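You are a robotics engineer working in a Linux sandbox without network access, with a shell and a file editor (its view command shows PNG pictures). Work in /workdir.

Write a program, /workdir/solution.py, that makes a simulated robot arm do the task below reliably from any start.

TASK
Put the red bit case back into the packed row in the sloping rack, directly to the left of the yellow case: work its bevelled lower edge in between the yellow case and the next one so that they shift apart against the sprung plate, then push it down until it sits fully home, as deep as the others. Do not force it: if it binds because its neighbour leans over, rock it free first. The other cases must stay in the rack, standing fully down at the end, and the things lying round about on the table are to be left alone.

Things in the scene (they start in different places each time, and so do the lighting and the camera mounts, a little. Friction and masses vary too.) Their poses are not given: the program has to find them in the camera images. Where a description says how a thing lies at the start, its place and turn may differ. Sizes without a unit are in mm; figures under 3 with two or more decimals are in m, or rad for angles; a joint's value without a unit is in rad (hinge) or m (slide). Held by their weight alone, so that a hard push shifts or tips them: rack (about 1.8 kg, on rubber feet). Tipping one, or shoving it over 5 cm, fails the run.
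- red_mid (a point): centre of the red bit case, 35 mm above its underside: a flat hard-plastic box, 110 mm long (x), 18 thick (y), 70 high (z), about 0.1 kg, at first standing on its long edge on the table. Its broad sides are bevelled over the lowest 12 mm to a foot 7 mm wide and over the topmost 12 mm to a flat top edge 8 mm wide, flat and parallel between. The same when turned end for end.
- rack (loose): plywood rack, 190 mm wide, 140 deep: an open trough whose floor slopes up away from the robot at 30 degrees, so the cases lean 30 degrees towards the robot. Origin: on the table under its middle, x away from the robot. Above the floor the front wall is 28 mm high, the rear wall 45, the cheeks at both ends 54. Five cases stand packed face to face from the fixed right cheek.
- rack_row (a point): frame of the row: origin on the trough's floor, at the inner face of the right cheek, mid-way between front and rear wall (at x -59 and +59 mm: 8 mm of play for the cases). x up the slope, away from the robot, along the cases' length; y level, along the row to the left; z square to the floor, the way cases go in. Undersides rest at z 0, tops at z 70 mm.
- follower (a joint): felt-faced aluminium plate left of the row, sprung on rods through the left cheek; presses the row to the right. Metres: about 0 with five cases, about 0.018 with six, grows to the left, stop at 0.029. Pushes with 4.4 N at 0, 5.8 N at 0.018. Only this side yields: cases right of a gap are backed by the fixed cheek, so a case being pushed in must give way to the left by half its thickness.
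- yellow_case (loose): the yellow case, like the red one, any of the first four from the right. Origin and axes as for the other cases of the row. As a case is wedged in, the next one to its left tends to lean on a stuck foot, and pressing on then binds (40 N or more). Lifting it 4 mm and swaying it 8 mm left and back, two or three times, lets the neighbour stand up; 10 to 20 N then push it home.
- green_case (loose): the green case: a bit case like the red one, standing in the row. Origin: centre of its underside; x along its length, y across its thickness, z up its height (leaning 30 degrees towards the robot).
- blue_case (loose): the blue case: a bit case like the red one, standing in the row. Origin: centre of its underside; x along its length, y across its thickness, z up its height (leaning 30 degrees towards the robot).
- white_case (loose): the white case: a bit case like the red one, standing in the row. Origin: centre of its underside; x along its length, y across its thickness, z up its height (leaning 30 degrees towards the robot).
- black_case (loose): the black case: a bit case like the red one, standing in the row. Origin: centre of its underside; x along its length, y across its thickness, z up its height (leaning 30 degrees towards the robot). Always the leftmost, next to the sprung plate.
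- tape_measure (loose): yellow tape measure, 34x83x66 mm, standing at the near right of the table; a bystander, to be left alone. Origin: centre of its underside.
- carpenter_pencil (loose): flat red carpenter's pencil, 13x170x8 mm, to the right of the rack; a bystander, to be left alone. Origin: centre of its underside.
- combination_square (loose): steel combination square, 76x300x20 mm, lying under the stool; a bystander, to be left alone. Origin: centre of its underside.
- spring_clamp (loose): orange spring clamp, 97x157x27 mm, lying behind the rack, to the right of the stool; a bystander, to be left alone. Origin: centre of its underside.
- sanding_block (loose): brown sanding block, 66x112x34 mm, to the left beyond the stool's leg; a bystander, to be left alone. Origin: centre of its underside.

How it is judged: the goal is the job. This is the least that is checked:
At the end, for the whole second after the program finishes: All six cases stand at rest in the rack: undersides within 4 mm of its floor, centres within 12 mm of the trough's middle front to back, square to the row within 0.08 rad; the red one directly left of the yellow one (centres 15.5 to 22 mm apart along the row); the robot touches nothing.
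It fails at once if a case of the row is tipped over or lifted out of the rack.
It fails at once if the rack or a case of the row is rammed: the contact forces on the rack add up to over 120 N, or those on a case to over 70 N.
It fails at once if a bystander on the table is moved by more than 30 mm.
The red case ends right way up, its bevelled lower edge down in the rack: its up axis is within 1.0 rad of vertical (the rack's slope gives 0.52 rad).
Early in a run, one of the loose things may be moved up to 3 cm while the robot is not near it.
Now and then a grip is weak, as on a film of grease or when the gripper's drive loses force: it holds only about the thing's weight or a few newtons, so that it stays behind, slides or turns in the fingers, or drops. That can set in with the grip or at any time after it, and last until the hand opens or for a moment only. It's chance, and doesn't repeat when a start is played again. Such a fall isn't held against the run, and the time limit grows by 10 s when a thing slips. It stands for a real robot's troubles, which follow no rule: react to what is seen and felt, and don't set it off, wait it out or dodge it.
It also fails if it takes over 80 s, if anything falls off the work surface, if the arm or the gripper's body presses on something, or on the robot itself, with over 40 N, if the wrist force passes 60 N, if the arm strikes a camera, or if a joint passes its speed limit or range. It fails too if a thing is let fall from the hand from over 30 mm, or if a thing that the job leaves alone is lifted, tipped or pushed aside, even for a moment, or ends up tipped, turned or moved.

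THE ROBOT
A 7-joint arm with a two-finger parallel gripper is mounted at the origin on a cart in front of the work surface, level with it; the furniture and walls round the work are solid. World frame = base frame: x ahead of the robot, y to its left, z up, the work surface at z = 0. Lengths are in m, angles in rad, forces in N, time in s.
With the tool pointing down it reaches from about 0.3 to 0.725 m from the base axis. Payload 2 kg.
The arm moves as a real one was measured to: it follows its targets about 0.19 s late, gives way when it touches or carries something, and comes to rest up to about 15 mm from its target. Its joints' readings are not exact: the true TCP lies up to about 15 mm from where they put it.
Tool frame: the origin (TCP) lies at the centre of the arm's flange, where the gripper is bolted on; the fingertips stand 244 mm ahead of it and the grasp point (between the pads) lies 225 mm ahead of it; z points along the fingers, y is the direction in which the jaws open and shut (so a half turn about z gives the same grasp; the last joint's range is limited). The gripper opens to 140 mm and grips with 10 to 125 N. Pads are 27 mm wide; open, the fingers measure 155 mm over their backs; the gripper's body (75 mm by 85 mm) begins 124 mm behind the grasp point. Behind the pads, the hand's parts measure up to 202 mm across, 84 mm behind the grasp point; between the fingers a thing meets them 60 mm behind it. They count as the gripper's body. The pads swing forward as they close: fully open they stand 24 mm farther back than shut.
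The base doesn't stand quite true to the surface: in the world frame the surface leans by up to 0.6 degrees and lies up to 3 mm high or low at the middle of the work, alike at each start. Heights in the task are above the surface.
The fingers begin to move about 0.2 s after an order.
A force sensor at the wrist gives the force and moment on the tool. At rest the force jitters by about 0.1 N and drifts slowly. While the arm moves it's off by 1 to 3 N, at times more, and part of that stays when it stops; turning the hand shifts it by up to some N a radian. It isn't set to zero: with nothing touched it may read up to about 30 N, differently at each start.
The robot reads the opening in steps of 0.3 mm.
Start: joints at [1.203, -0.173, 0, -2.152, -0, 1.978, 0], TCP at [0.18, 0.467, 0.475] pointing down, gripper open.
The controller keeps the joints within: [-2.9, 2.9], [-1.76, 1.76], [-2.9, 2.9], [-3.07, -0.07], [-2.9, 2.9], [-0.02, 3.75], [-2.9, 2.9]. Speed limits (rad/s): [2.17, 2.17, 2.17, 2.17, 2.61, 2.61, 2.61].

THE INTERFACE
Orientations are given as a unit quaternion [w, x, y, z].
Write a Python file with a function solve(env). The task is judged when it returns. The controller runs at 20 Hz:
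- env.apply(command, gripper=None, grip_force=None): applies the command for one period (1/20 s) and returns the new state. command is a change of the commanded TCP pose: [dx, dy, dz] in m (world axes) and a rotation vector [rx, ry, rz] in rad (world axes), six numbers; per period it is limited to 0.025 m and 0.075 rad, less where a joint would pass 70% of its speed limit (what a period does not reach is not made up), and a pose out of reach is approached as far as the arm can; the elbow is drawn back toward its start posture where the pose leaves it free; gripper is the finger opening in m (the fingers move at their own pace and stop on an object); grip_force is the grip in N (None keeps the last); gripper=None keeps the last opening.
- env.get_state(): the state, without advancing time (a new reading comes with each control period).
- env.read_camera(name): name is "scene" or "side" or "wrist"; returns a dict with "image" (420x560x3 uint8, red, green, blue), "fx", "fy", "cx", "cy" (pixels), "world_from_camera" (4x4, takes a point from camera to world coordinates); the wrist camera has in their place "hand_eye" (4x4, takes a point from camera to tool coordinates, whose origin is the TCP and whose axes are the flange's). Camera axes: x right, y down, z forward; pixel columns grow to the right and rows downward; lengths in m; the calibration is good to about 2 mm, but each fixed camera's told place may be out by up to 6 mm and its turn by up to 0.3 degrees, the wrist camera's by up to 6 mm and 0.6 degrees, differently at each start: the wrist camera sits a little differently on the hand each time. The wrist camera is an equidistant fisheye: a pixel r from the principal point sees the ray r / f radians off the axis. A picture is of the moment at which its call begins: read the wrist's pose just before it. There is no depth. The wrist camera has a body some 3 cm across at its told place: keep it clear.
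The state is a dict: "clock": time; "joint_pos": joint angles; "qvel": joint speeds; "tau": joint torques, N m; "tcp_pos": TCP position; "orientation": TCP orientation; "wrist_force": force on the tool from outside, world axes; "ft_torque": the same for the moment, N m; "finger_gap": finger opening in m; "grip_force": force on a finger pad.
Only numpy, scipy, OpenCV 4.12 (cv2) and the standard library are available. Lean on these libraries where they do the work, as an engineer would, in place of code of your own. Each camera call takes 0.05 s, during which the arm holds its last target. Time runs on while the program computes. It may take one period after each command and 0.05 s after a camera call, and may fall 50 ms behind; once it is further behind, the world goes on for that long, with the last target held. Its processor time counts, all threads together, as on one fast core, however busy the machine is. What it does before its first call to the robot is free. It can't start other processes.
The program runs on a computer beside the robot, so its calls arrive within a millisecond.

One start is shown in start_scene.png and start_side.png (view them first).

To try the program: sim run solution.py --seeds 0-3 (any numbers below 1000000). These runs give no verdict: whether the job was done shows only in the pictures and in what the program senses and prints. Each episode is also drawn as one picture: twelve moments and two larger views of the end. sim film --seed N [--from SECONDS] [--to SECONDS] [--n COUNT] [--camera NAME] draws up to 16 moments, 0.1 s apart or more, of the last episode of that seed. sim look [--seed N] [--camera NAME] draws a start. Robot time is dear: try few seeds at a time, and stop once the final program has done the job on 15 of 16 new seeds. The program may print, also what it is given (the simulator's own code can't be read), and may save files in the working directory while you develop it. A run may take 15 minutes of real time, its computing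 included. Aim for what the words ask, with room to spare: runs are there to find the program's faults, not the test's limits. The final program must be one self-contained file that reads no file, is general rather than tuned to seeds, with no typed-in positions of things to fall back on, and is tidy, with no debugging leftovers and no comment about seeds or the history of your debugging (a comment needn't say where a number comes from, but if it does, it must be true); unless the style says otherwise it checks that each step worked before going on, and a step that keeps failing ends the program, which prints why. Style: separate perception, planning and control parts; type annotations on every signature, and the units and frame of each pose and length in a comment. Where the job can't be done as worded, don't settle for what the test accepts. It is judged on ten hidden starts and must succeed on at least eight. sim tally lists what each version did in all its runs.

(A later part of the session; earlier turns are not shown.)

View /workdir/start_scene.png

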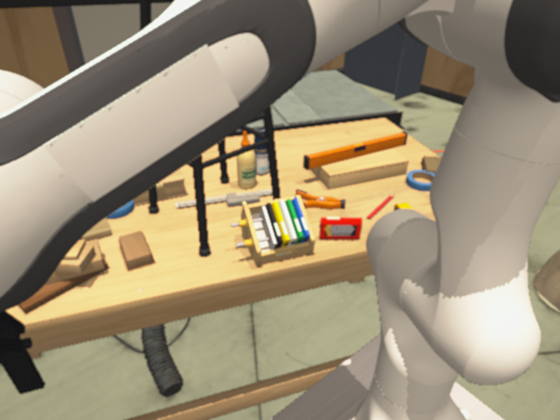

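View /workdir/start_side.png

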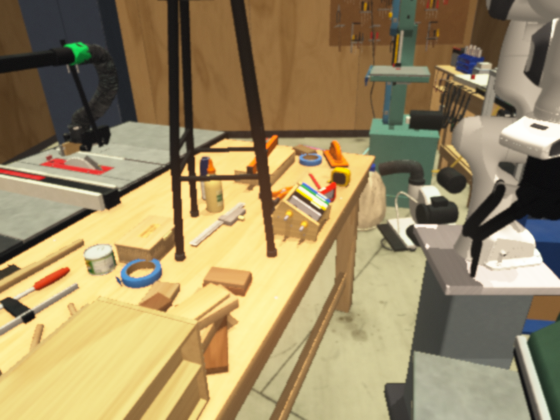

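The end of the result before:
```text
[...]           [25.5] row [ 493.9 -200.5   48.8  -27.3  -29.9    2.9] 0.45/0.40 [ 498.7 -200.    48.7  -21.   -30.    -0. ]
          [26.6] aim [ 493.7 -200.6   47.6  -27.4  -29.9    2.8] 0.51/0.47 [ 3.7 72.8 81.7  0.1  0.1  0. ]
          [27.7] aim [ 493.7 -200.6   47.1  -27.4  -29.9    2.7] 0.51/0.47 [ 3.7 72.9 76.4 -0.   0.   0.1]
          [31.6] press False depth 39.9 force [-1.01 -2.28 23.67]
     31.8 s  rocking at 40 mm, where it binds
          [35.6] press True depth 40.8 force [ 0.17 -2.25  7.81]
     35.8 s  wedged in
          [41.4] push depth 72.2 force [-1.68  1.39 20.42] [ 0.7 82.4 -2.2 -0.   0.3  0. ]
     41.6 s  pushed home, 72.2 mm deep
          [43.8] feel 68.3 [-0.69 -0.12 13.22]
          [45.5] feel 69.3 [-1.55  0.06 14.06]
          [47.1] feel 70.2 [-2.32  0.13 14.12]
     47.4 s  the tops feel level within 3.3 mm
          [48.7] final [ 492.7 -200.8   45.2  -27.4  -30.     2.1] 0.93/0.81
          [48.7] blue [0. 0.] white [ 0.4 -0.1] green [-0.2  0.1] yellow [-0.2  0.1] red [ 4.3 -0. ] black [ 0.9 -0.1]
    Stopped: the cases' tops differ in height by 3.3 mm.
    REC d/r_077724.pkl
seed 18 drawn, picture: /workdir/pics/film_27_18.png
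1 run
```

```bash
cd /workdir; cat solution.py; sim tally | tail -30
```

View /workdir/pics/film_27_18.png

```text
"""Put the red bit case back into the sloping rack, directly left of the yellow one.

Units are m, rad, N and s. A pose is a 4x4 matrix; unless a comment says otherwise it
takes a point from the thing's own frame to the world (robot base) frame. Frames:
  tool  origin at the flange, z along the fingers, y the way the jaws move
  tip   the tool frame moved forward to the tips of the shut fingers
  case  origin mid-underside, x along its length, y across it, z up its height
  row   axes as the cases in the rack; origin on the floor at the right cheek, in line
        with the middles of the cases
"""
from __future__ import annotations

import itertools
from collections import deque
from dataclasses import dataclass
from typing import Any, Callable, Sequence

import cv2
import numpy as np
from scipy.ndimage import map_coordinates
from scipy.optimize import least_squares
from scipy.spatial.transform import Rotation

Array = np.ndarray
cv2.setNumThreads(1)


class StepFailed(Exception):
    """A step did not work; the message says why."""


# ======================================================================================
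# Geometry
# ======================================================================================

# A case, in m in its own frame.
LENGTH, THICKNESS, HEIGHT, BEVEL = 0.110, 0.018, 0.070, 0.012
FOOT_WIDTH, TOP_WIDTH = 0.007, 0.008
SEEN_END = LENGTH / 2 - 0.0004  # where its rounded ends appear
LABEL_X, LABEL_WIDTH = (-0.0392, -0.005), 0.007  # white label on the top edge
# The rack.
SLOPE = np.radians(30)  # of the floor
ROW_TOP_HEIGHT = 0.108  # m, middle of the cases' tops above the table
PLAY = 0.008  # m along row x, between the cases and the rear wall
# The hand, in m in the tool frame.
FINGER_REACH, PAD_WIDTH, FINGER_THICKNESS, FULL_GAP = 0.244, 0.027, 0.0075, 0.140
OPEN_SETBACK = 0.024  # m, how much farther back the pads stand when fully open


def shift(x: float = 0.0, y: float = 0.0, z: float = 0.0) -> Array:
    """A pure translation (m)."""
    pose = np.eye(4)
    pose[:3, 3] = x, y, z
    return pose


def turn(axes: str, *angles: float) -> Array:
    """A pure rotation (rad) about the named moving axes, in order."""
    pose = np.eye(4)
    pose[:3, :3] = Rotation.from_euler(axes.upper(), angles).as_matrix()
    return pose


def inverse(pose: Array) -> Array:
    """The pose of the parent frame in the thing's own."""
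    return np.linalg.inv(pose)


def transform(pose: Array, points: Array) -> Array:
    """Take points (..., 3), m, through a pose."""
    return points @ pose[:3, :3].T + pose[:3, 3]


def difference(to: Array, start: Array) -> Array:
    """Translation (m) and rotation vector (rad) from one pose to another, parent axes."""
    spin = Rotation.from_matrix(to[:3, :3] @ start[:3, :3].T).as_rotvec()
    return np.r_[to[:3, 3] - start[:3, 3], spin]


def displaced(pose: Array, change: Array) -> Array:
    """The pose after a change of the kind that difference() returns."""
    out = pose.copy()
    out[:3, 3] += change[:3]
    out[:3, :3] = cv2.Rodrigues(np.asarray(change[3:], float))[0] @ pose[:3, :3]
    return out


def heading(pose: Array) -> float:
    """Direction (rad about world z) of a pose's x axis."""
    return float(np.arctan2(pose[1, 0], pose[0, 0]))


def wrapped(angle: float) -> float:
    """An angle (rad) brought into -pi to pi."""
    return (angle + np.pi) % (2 * np.pi) - np.pi


TOOL_TIP = shift(z=FINGER_REACH)  # the tip frame in the tool frame
CASE_CORNERS = np.array([  # m, case frame; the ends are rounded off
    (sx * x, sy * y, z)
    for z, width in ((0, FOOT_WIDTH), (BEVEL, THICKNESS), (HEIGHT - BEVEL, THICKNESS), (HEIGHT, TOP_WIDTH))
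    for x, y in ((SEEN_END, 0.36 * width), (SEEN_END - 0.1 * width, width / 2))
    for sx in (-1, 1) for sy in (-1, 1)])
CASE_MIDDLE = np.array([0.0, 0.0, HEIGHT / 2])  # m, case frame
GRIP_MIDDLE = np.array([0.0, 0.0, HEIGHT - 0.018])  # m, case frame: where the pads bear
ROW_TOP = np.array([0.0, 2.5 * THICKNESS, HEIGHT])  # m, row frame: middle of the five tops


# ======================================================================================
# Perception
# ======================================================================================

def colour_masks(image: Array) -> dict[str, Array]:
    """Which pixels have each case's colour, in light or in shadow."""
    r, g, b = cv2.split(image.astype(np.float32) + 1)
    high, low = np.maximum(np.maximum(r, g), b), np.minimum(np.minimum(r, g), b)
    smooth, patch = cv2.blur(high, (3, 3)), np.ones((15, 15), np.uint8)
    darkest, brightest = cv2.erode(smooth, patch), cv2.dilate(smooth, patch)
    masks = {
        "red": (r - g > 24) & (r > 1.4 * g) & (abs(g - b) < np.minimum(0.45 * (r - g), 0.2 * r)),
        "yellow": (g > 1.85 * b) & (g > 0.72 * r) & (g < 1.1 * r) & (g > 60),
        "green": (g > 1.15 * r) & (g > 1.2 * b) & (g - r > 12) & (g > 40),
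        "blue": (b > 1.3 * r) & (b > 1.15 * g) & (b > 50),
        "white": (low > 0.62 * high) & (high > 80),
        "black": (high < 100) & (high - low < 0.15 * high + 18),
        "finger": (high < 90) & (high < 0.6 * darkest + 0.4 * brightest) & (darkest < 0.6 * brightest),
    }
    masks["backdrop"] = ~((high < 60) & (high - low < 16)) & ~masks["red"]  # neither the hand nor what it holds
    return masks


@dataclass
class View:
    """One picture and the camera that took it."""
    image: Array
    masks: dict[str, Array]
    focal: Array  # px
    centre: Array  # px
    fisheye: bool
    camera: Array  # pose of the camera
    tip: Array  # pose of the hand's tip frame when the picture was taken

    def project(self, points: Array) -> Array:
        """World points (..., 3), m, to pixels (..., 2)."""
        local = (points - self.camera[:3, 3]) @ self.camera[:3, :3]
        if self.fisheye:
            radius = np.hypot(local[..., 0], local[..., 1]) + 1e-12
            scale = np.arctan2(radius, local[..., 2]) / radius
        else:
            scale = 1 / np.maximum(local[..., 2], 1e-6)
        return local[..., :2] * scale[..., None] * self.focal + self.centre

    def on_level(self, pixel: Array, height: float) -> Array:
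        """The world point (m) at a height (m, world z) that a pixel sees."""
        ray = np.r_[(pixel - self.centre) / self.focal, 1.0]
        if self.fisheye:
            angle = np.hypot(ray[0], ray[1])
            ray = np.r_[ray[:2] * np.sinc(angle / np.pi), np.cos(angle)]
        ray = self.camera[:3, :3] @ ray
        return self.camera[:3, 3] + ray * (height - self.camera[2, 3]) / ray[2]

    def has(self, colour: str, pixels: Array) -> Array:
        """Whether each pixel (..., 2) has a colour; off the picture it has none."""
        u, v = np.moveaxis(np.rint(pixels).astype(int), -1, 0)
        rows, columns = self.image.shape[:2]
        inside = (u >= 0) & (u < columns) & (v >= 0) & (v < rows)
        return inside & self.masks[colour][v.clip(0, rows - 1), u.clip(0, columns - 1)]


@dataclass
class Edge:
    """A straight border of a coloured patch on a thing; m, in the thing's frame."""
    colour: str
    start: Sequence[float]
    end: Sequence[float]
    inside: Sequence[float]  # any point on the coloured side
    beyond: str = "backdrop"  # the colour on the other side


@dataclass
class Fit:
    """A thing's model laid on a picture."""
    pose: Array  # of the thing
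    support: float  # share of the model's edge points that lie on an edge in the picture
    end_support: float  # the same for the edges that do not run along the thing's x axis


def label_edges(colour: str, y: float = 0.0, end: int = 1) -> list[Edge]:
    """Border of the label on a case whose middle is at y (m); end -1 turns the case round."""
    middle = np.array([end * np.mean(LABEL_X), y, HEIGHT])
    corners = [np.array([end * x, y + side * LABEL_WIDTH / 2, HEIGHT])
               for x, side in ((LABEL_X[0], -1), (LABEL_X[0], 1), (LABEL_X[1], 1), (LABEL_X[1], -1))]
    return [Edge(colour, a, b, a + b - middle, "white") for a, b in zip(corners, corners[1:] + corners[:1])]


def outline_edges(eye: Array) -> list[Edge]:
    """Outline of the red case as seen from a point (m, case frame)."""
    sight = CASE_MIDDLE - eye
    across = np.linalg.svd(sight[None])[2][1:]
    rays = CASE_CORNERS - eye
    flat = rays @ across.T / (rays @ sight)[:, None]
    hull = CASE_CORNERS[cv2.convexHull(flat.astype(np.float32), returnPoints=False).ravel()]
    return [Edge("red", a, b, CASE_MIDDLE) for a, b in zip(hull, np.roll(hull, -1, axis=0))]


def top_edges(order: Sequence[str], slot: int, eye: Array, label_end: int = 1) -> list[Edge]:
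    """Label, seams and ends of one case of the row as seen from a point (m, row frame)."""
    colour, y, z = order[slot], (slot + 0.5) * THICKNESS, HEIGHT - BEVEL
    edges = [] if colour == "white" else label_edges(colour, y, label_end)
    for side in (-1, 1):
        seam, x = y + side * THICKNESS / 2, side * SEEN_END
        if 0 <= slot + side < len(order) and abs(eye[1] - seam) < 0.35 * (eye[2] - HEIGHT):
            edges.append(Edge(colour, (-0.048, seam, z), (0.048, seam, z), (0, y, z), order[slot + side]))
        if eye[0] / x < 1:
            edges.append(Edge(colour, (x, y - 0.002, HEIGHT), (x, y + 0.002, HEIGHT), (0, y, HEIGHT)))
    return edges


def row_edges(order: Sequence[str], eye: Array) -> list[Edge]:
    """The edges of the row's labelled cases, the red one apart, as seen from a point (m, row frame)."""
    return [edge for slot, colour in enumerate(order) if colour not in ("white", "red")
            for edge in top_edges(order, slot, eye)]


def finger_edges() -> list[Edge]:
    """Borders of the two fully open fingertips (m, tip frame)."""
    z, x = -OPEN_SETBACK, PAD_WIDTH / 2
    edges = []
    for side in (-1, 1):
        inner, outer = side * FULL_GAP / 2, side * (FULL_GAP / 2 + FINGER_THICKNESS)
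        edges += [Edge("finger", (-x, inner, z), (x, inner, z), (0, outer, z)),
                  Edge("finger", (-x, inner, z), (-x, outer, z), (0, outer, z))]
    return edges


def sample_edges(edges: Sequence[Edge]) -> tuple[Array, Array, Array, Array]:
    """Points along edges (m), their directions, a point inside for each, and their two colours."""
    points, directions, insides, colours = [], [], [], []
    for edge in edges:
        start, span = np.asarray(edge.start), np.subtract(edge.end, edge.start)
        length = np.linalg.norm(span)
        if length > 0.003:
            count = int(np.clip(length / 0.004, 5, 16))
            margin = 0.0012 / length
            points.append(start + np.outer(np.linspace(margin, 1 - margin, count), span))
            directions += [span / length] * count
            insides += [edge.inside] * count
            colours += [(edge.colour, edge.beyond)] * count
    return np.vstack(points), np.array(directions), np.array(insides), np.array(colours)


def find_borders(view: View, pixels: Array, normals: Array, colours: Array, reach: int) -> tuple[Array, Array]:
    """How far (px) along its outward normal each point's colour ends, and whether it does."""
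    steps = np.arange(-reach - 3, reach + 4)
    lines = pixels[:, None] + steps[:, None] * normals[:, None]
    sides = np.zeros((2, *lines.shape[:2]))
    for side, names in zip(sides, colours.T):
        for name in np.unique(names):
            side[names == name] = view.has(name, lines[names == name])
    inner, outer = np.lib.stride_tricks.sliding_window_view(sides, 6, axis=2)
    contrast = (inner @ np.array([1, 1, 1, -1, -1, -1])) * outer[..., 4:].min(axis=2)
    places = steps[2:-3] + 0.5
    best = np.argmax(contrast - 0.05 * abs(places), axis=1)
    found = contrast[np.arange(len(best)), best] >= 2
    # To a fraction of a pixel: how much of a short line across the border has the inner colour.
    across = places[best][:, None] + np.linspace(-2, 2, 9)
    lines = pixels[:, None] + across[..., None] * normals[:, None]
    rgb = np.stack([map_coordinates(view.image[..., k], (lines[..., 1], lines[..., 0]), np.float32, order=1)
                    for k in range(3)], axis=-1)
    step = rgb[:, 0] - rgb[:, -1]
    share = np.einsum("nsk,nk->ns", rgb - rgb[:, -1:], step) / ((step ** 2).sum(axis=1, keepdims=True) + 1e-6)
    found &= np.linalg.norm(step, axis=1) > 18
    return across[:, 0] + np.trapezoid(share.clip(0, 1), dx=0.5, axis=1), found


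def fit_edges(view: View, model: Callable[[Array], list[Edge]], guess: Array, pivot: Array,
              spread: Sequence[float], reaches: Sequence[int]) -> Fit:
    """Refine a thing's pose until its edges lie on the picture's.

    model gives the edges seen from a point in the thing's frame. spread says how far the
    guess may be out: m along, then rad about, the thing's axes at pivot (m, its frame).
    reaches says how far (px) each pass looks for a border.
    """
    anchor, spread = guess @ shift(*pivot), np.asarray(spread)

    def pose_of(change: Array) -> Array:
        """The guess after a change, which is in units of the spread."""
        return anchor @ displaced(np.eye(4), change * spread) @ shift(*-pivot)

    change, fit = np.zeros(6), Fit(guess, 0.0, 0.0)
    for reach in reaches:
        pose = pose_of(change)
        points, directions, insides, colours = sample_edges(model(transform(inverse(pose), view.camera[:3, 3])))
        pixels, ahead, inner = (view.project(transform(pose, p)) for p in (points, points + 1e-4 * directions, insides))
        normals = (ahead - pixels)[:, ::-1] * (1, -1)
        normals *= (np.sign(((pixels - inner) * normals).sum(axis=1)) / np.linalg.norm(normals, axis=1))[:, None]
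        offsets, found = find_borders(view, pixels, normals, colours, reach)
        if found.sum() < 8:
            return Fit(pose, 0.0, 0.0)
        borders = pixels + offsets[:, None] * normals

        def misfit(trial: Array) -> Array:
            """Distances (px) from the borders, with outliers flattened, then the pull of the guess."""
            moved = view.project(transform(pose_of(trial), points[found]))
            distances = ((moved - borders[found]) * normals[found]).sum(axis=1)
            return np.r_[tolerance * np.arctan(distances / tolerance), trial]

        tolerance = reach / 2
        solution = least_squares(misfit, change, max_nfev=12, xtol=1e-3, ftol=1e-3)
        change = solution.x
        found[found] = abs(solution.fun[:-6]) < tolerance * np.arctan(1 / tolerance)
        ends = abs(directions[:, 0]) < 0.9
        fit = Fit(pose_of(change), float(found.mean()), float(found[ends].sum() / max(ends.sum(), 1)))
    return fit


def spot_row(view: View) -> Array:
    """Roughly where the row's top is (m, world): where blue, green and yellow meet."""
    near = [cv2.GaussianBlur(view.masks[c].astype(np.float32), (0, 0), 12) for c in ("blue", "green", "yellow")]
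    _, together, _, pixel = cv2.minMaxLoc(near[0] * near[1] * near[2])
    if together < 1e-5:
        raise StepFailed("the row of cases is not in sight")
    return view.on_level(np.array(pixel, float), ROW_TOP_HEIGHT)
< truncated lines 324-865 >
...or_grasp(case, self.row)
        lean = self.lean = lean_for_grasp(case)
        robot.opening = 0.05
        over = raised(case @ hand_on_case(0.0, lean), TRAVEL_HEIGHT)
        change = difference(over, robot.reference)
        if np.linalg.norm(change[:2]) > 0.03 or np.linalg.norm(change[3:]) > 0.6:
            self.rise_to(TRAVEL_HEIGHT)
            robot.move(over)
        for _ in range(3):
            robot.move(case @ hand_on_case(-0.035, lean))
            robot.settle(0.003)
            view = robot.look()
            score, guess = search_case(view, [turn("z", heading(case) + 0.08 * k) for k in range(-5, 6)])
            fit = fit_case(view, guess, (0.01, 0.01, 0.015, 0.006, 0.006, 0.1), (10, 7, 4, 2, 2))
            if score < 0.3:
                return False
            moved, case = np.linalg.norm(fit.pose[:2, 3] - case[:2, 3]), fit.pose
            if fit.support > 0.5 and fit.end_support > 0.45 and moved < 0.015:
                break
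            case = shift(*case[:2, 3]) @ turn("z", heading(case))
        else:
            return False
        robot.move(case @ hand_on_case(-0.008, lean))
        robot.settle(0.0015)
        fit = fit_case(robot.look(), case, (0.004, 0.004, 0.004, 0.004, 0.004, 0.03), (6, 3, 2))
        if fit.support < 0.5:
            return False
        self.spot = fit.pose
        robot.tare()
        if robot.move(self.spot @ hand_on_case(GRIP_DEPTH, lean), 0.07, lambda: np.linalg.norm(robot.force) < 8):
            robot.settle()
            if self.close_on(self.spot):
                return True
        robot.set_fingers(0.05)
        return False

    def close_on(self, case: Array, grip: float = GRIP) -> bool:
        """Close the fingers (N) on the case at a pose and measure how it lies in them; False if it does not."""
        robot = self.robot
        robot.set_fingers(0.0, grip)
        view = robot.look()
        fit = fit_case(view, case, (0.004, 0.002, 0.004, 0.006, 0.01, 0.02), (7, 3, 2))
        self.held, self.held_support = inverse(view.tip) @ fit.pose, fit.end_support
        self.slipped, self.last_check = False, robot.state["clock"]
        return 0.005 < robot.gap < 0.021 and fit.support > 0.35

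    def has_case(self) -> bool:
        """Whether there is still something between the closing fingers."""
        return self.robot.gap > 0.003

    def grip_holds(self, interval: float = 0.4) -> bool:
        """Whether the case is held as firmly as ordered and, by a look every interval (s), where it was.

        If not, the grip is tightened, and self.held is where the case now lies.
        """
        robot = self.robot
        weak = not self.has_case() or robot.state["grip_force"] < 0.6 * GRIP
        if self.has_case() and (weak or robot.state["clock"] - self.last_check >= interval):
            view = robot.look()
            case = slipped_pose(view, view.tip @ self.held, self.held_support)
            self.last_check = robot.state["clock"]
            if case is not None:
                self.held, weak = inverse(view.tip) @ case, True
        if weak:
            self.slipped, robot.grip = True, HARD_GRIP
        return not weak

    def carry(self) -> bool:
        """Bring the case over its seam; False if the grip gave way before that."""
        robot = self.robot
        approach = self.hand_at(-0.04)
        legs = ((shift(z=0.015) @ robot.reference, 0.04), (raised(robot.reference, TRAVEL_HEIGHT), 0.25),
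                (raised(approach, TRAVEL_HEIGHT), 0.3))  # tip poses and speeds (m/s)
        self.way_back = []
        for goal, speed in legs:
            if not (robot.move(goal, speed, self.grip_holds) and self.grip_holds(0.1)):
                return False
            self.way_back.insert(0, goal)
        robot.move(approach, 0.15)
        robot.settle(0.003)
        view = robot.look()
        guess, _ = search_row(view, transform(self.row, ROW_TOP), heading(self.row), self.order)
        fit = max((fit_row(view, pose, self.order) for pose in (self.row, guess)), key=lambda each: each.support)
        if fit.support < 0.15:
            raise StepFailed("the row cannot be made out past the held case")
        self.row = fit.pose
        self.grip_holds(0.0)  # from here on, a weak grip is renewed in the rack
        robot.move(self.hand_at(-2 * HOVER), 0.15)
        robot.settle(0.002)
        self.grip_holds(0.0)
        return self.has_case()

    def put_back(self) -> Array | None:
        """Stand a slipping case where it stood and let go; returns its pose, or None if it has dropped."""
        robot = self.robot
        self.say("the grip gave way")
        for goal in self.way_back[:-1]:
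            robot.move(goal, 0.3, self.has_case)
        for height in (0.03, 0.008):
            self.grip_holds(0.0)
            goal = shift(z=height) @ self.spot @ inverse(self.held)
            if self.has_case() and goal[2, 3] < robot.reference[2, 3]:
                robot.move(goal, 0.25, self.has_case)
                robot.settle(0.003, 0.4)
        self.grip_holds(0.0)
        if self.has_case():
            self.set_down(self.spot)
        placed = self.has_case()
        self.say("case put down" if placed else "the case has left the fingers")
        robot.set_fingers(0.05)
        self.rise_to(HEIGHT + 0.035)
        return self.spot if placed else None

    def set_down(self, place: Array) -> None:
        """Lower the held case to a pose on the table, until the table is felt."""
        robot = self.robot
        robot.tare()
        robot.press(lambda depth: shift(z=-depth) @ place @ inverse(self.held),
                    lambda: float(place[2, 3] - (robot.tip @ self.held)[2, 3]),
                    0.004, np.array([0.0, 0.0, -1.0]), 4.0)
        robot.relax()

    # ---- getting it into the row ----

    def aim(self, aside: float) -> None:
        """Hover with the foot over the seam, or aside (m) to the left of it, as the camera sees both."""
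        robot = self.robot
        for _ in range(3):
            fit = fit_row(robot.look(), self.row, self.order, rough=False)
            if fit.support < 0.15:
                raise StepFailed("the row cannot be made out past the held case")
            self.row = fit.pose
            goal = self.hand_at(-HOVER, aside)
            change = np.linalg.norm(goal[:3, 3] - robot.reference[:3, 3])
            robot.move(goal, 0.1)
            robot.settle(0.0006)
            if change < 0.0015:
                break
        robot.tare()

    def press_held(self, goal: float, aside: float = 0.0) -> bool:
        """Press the gripped case to a depth (m), entering aside (m) to the left of the seam; False if stopped."""
        arrived = self.robot.press(
            lambda depth: self.hand_at(depth, aside * (depth < 0.003)), self.depth, goal, self.down, PUSH_LIMIT,
            lambda depth: self.row[:3, 1] * np.interp(depth, AID_DEPTHS, AID_FORCES), self.grip_holds)
        self.robot.relax()
        return arrived

    def rock(self, lift: float = 0.004) -> None:
        """Lift the case (m) and sway it to the left and back, so that a leaning neighbour stands up."""
        self.robot.pull(self.hand_at(self.depth() - lift), -self.down)
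        for _ in range(3):
            self.robot.sway(self.row[:3, 1], 0.008, 16.0)

    def regrip(self, grip_depth: float = GRIP_DEPTH, grip: float = GRIP) -> None:
        """Take a new grip (m below its top, N) on the case in its slot, the fingers still guiding it."""
        robot = self.robot
        robot.set_fingers(THICKNESS + 0.005)
        view = robot.look()
        fit = fit_between_fingers(view, view.tip @ self.held, self.held_support)
        x, _, z = (inverse(self.row) @ fit.pose)[:3, 3]
        upright = slot_pose(self.seam, HEIGHT - z)
        upright[0, 3] = x
        robot.move(self.row @ upright @ hand_on_case(grip_depth, self.lean), 0.05)
        robot.settle()
        robot.tare()
        if fit.support < 0.35 or not self.close_on(fit.pose, grip):
            raise StepFailed("the red case could not be gripped again in the rack")

    def wedge_in(self) -> None:
        """Work the case into the row as deep as it goes while gripped."""
        robot = self.robot
        offsets = iter((0.0018, -0.0018, 0.0035, -0.0035))  # m along row y, tried if the foot misses
        aside, rocked = 0.0, False
        self.aim(aside)
        for _ in range(9):
            arrived = self.press_held(HELD_DEPTH, aside)
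            if not self.has_case():
                raise StepFailed("the red case fell out of the fingers over the rack")
            if self.slipped or not self.grip_holds(0.0):
                self.say("the grip is weak: taking a new one")
                if self.depth() < 0.002:
                    robot.press(self.hand_at, self.depth, 0.005, self.down, 3.0)
                    robot.relax()
                self.regrip()
            elif arrived and rocked:
                self.say("wedged in")
                return
            elif self.depth() < 0.0045:
                self.say("the foot missed the seam")
                aside = next(offsets, 0.0)
                robot.move(self.hand_at(-HOVER, aside), 0.05)
                robot.settle()
                self.aim(aside)
            else:
                self.say(f"rocking at {self.depth() * 1000:.0f} mm" + ("" if arrived else ", where it binds"))
                rocked = self.depth() > HELD_DEPTH - 0.005
                self.rock()
        raise StepFailed("the red case will not go into the row")

    def push_home(self) -> None:
        """Let go of the case and push it down with the shut fingertips."""
        robot = self.robot
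        for _ in range(4):
            case = robot.tip @ self.held
            robot.set_fingers(0.028)
            robot.move(case @ hand_on_case(-0.012, self.lean), 0.1)
            robot.settle(0.003, 0.4)
            robot.opening, self.lean = 0.0, GRIP_LEAN
            robot.move(case @ shift(z=0.007) @ fingertips_on_case(), 0.1)
            robot.set_fingers(0.0)
            robot.tare()
            self.held = inverse(fingertips_on_case())
            robot.press(self.hand_at, self.depth, HEIGHT + 0.006, self.down, PUSH_LIMIT - 2)
            depth = self.depth()
            robot.relax()
            if depth > SEATED:
                self.say(f"pushed home, {depth * 1000:.1f} mm deep")
                return
            self.say(f"it binds at {depth * 1000:.0f} mm: rocking it again")
            case = robot.tip @ self.held
            robot.move(case @ hand_on_case(-0.012), 0.1)
            self.held = inverse(hand_on_case(-0.012))
            if HEIGHT - depth > 0.009:
                grip_depth = min(GRIP_DEPTH, HEIGHT - depth - 0.005)
                on_flats = grip_depth > BEVEL + 0.003
                self.regrip(grip_depth, GRIP if on_flats else 15.0)
                self.rock(0.004 if on_flats else 0.0)
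        raise StepFailed("the red case will not go fully home")

    def feel_row(self) -> float:
        """Press all six tops down, two at a time; returns how much (m) they and the red one differ in depth."""
        robot = self.robot
        depths = [self.depth()]
        self.held = inverse(shift(z=-SPREAD_SETBACK) @ fingertips_on_case())
        robot.move(shift(*-0.008 * self.down) @ robot.reference, 0.1)
        robot.opening = 3 * THICKNESS - FINGER_THICKNESS
        for first in range(3):
            def pose_at(depth: float, y: float = (first + 2) * THICKNESS) -> Array:
                """Tip pose with the fingers on two cases, either side of row y (m), at a depth (m)."""
                return self.row @ shift(0.0, y, HEIGHT - depth) @ inverse(self.held)

            robot.move(pose_at(HEIGHT - 0.007), 0.15)
            robot.settle(0.0015, 0.8)
            robot.tare()
            robot.press(pose_at, self.depth, HEIGHT + 0.005, self.down, 14.0)
            depths.append(self.depth())
            robot.move(pose_at(min(depths[-1], HEIGHT) - 0.007), 0.1)
        self.say(f"the tops feel level within {np.ptp(depths) * 1000:.1f} mm")
        return float(np.ptp(depths))

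    def inspect(self, unevenness: float) -> None:
        """Draw back and check that the six cases stand packed in order, given their tops' unevenness (m)."""
        robot = self.robot
        order = self.order.copy()
        order.insert(order.index("yellow") + 1, "red")
        robot.move(self.row @ shift(0.0, 3 * THICKNESS) @ hand_on_case(-0.035), 0.15)
        robot.set_fingers(FULL_GAP)
        robot.settle(0.003)
        view = robot.look()
        fit = fit_row(view, self.row, order)
        errors = standing_errors(view, fit.pose, order)
        astray = [name for name in order if name in errors and (abs(errors[name]) > (0.010, 0.0025)).any()]
        astray += [name for name in ("red", "yellow") if name not in errors]
        if astray:
            raise StepFailed(f"at the end these cases are not seen in their places: {', '.join(astray)}")
        if unevenness > 0.003:
            raise StepFailed(f"the cases' tops differ in height by {unevenness * 1000:.1f} mm")
        self.say(f"done; row from the right: {', '.join(order)}")


def solve(env: Any) -> None:
    """Do the job, or print why it had to stop."""
    try:
        Job(env).run()
    except StepFailed as failure:
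        print(f"Stopped: {failure}.")
versions 1-9: 9 runs
version 10, dev.py: 3 runs, on seeds 2-4; peak wrist force 22 N, highest fall 0 mm, largest shift of a thing to be left alone 0 mm
version 11, dev.py: 4 runs, on seeds 5-8; peak wrist force 24 N, highest fall 0 mm, largest shift of a thing to be left alone 0 mm
version 12, f_a.py: 1 runs, on seeds 9; peak wrist force 2 N, highest fall 0 mm, largest shift of a thing to be left alone 0 mm
version 13, f_c.py: 2 runs, on seeds 10-11; peak wrist force 24 N, highest fall 57 mm, largest shift of a thing to be left alone 30 mm
version 14, f_d.py: 1 runs, on seeds 13; peak wrist force 23 N, highest fall 115 mm, largest shift of a thing to be left alone 0 mm
version 15, f_a.py: 1 runs, on seeds 9; peak wrist force 21 N, highest fall 0 mm, largest shift of a thing to be left alone 0 mm
version 16, f_b.py: 1 runs, on seeds 12; peak wrist force 23 N, highest fall 0 mm, largest shift of a thing to be left alone 0 mm
version 17, dev.py: 1 runs, on seeds 24; peak wrist force 2 N, highest fall 0 mm, largest shift of a thing to be left alone 0 mm
version 18, dev.py: 1 runs, on seeds 24; peak wrist force 20 N, highest fall 0 mm, largest shift of a thing to be left alone 0 mm
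version 19, f_e.py: 1 runs, on seeds 35; peak wrist force 23 N, highest fall 0 mm, largest shift of a thing to be left alone 0 mm
version 20, f_g.py: 1 runs, on seeds 20; peak wrist force 21 N, highest fall 0 mm, largest shift of a thing to be left alone 0 mm
version 21, f_h.py: 1 runs, on seeds 18; peak wrist force 23 N, highest fall 0 mm, largest shift of a thing to be left alone 0 mm
The program as it stands hasn't run.
```

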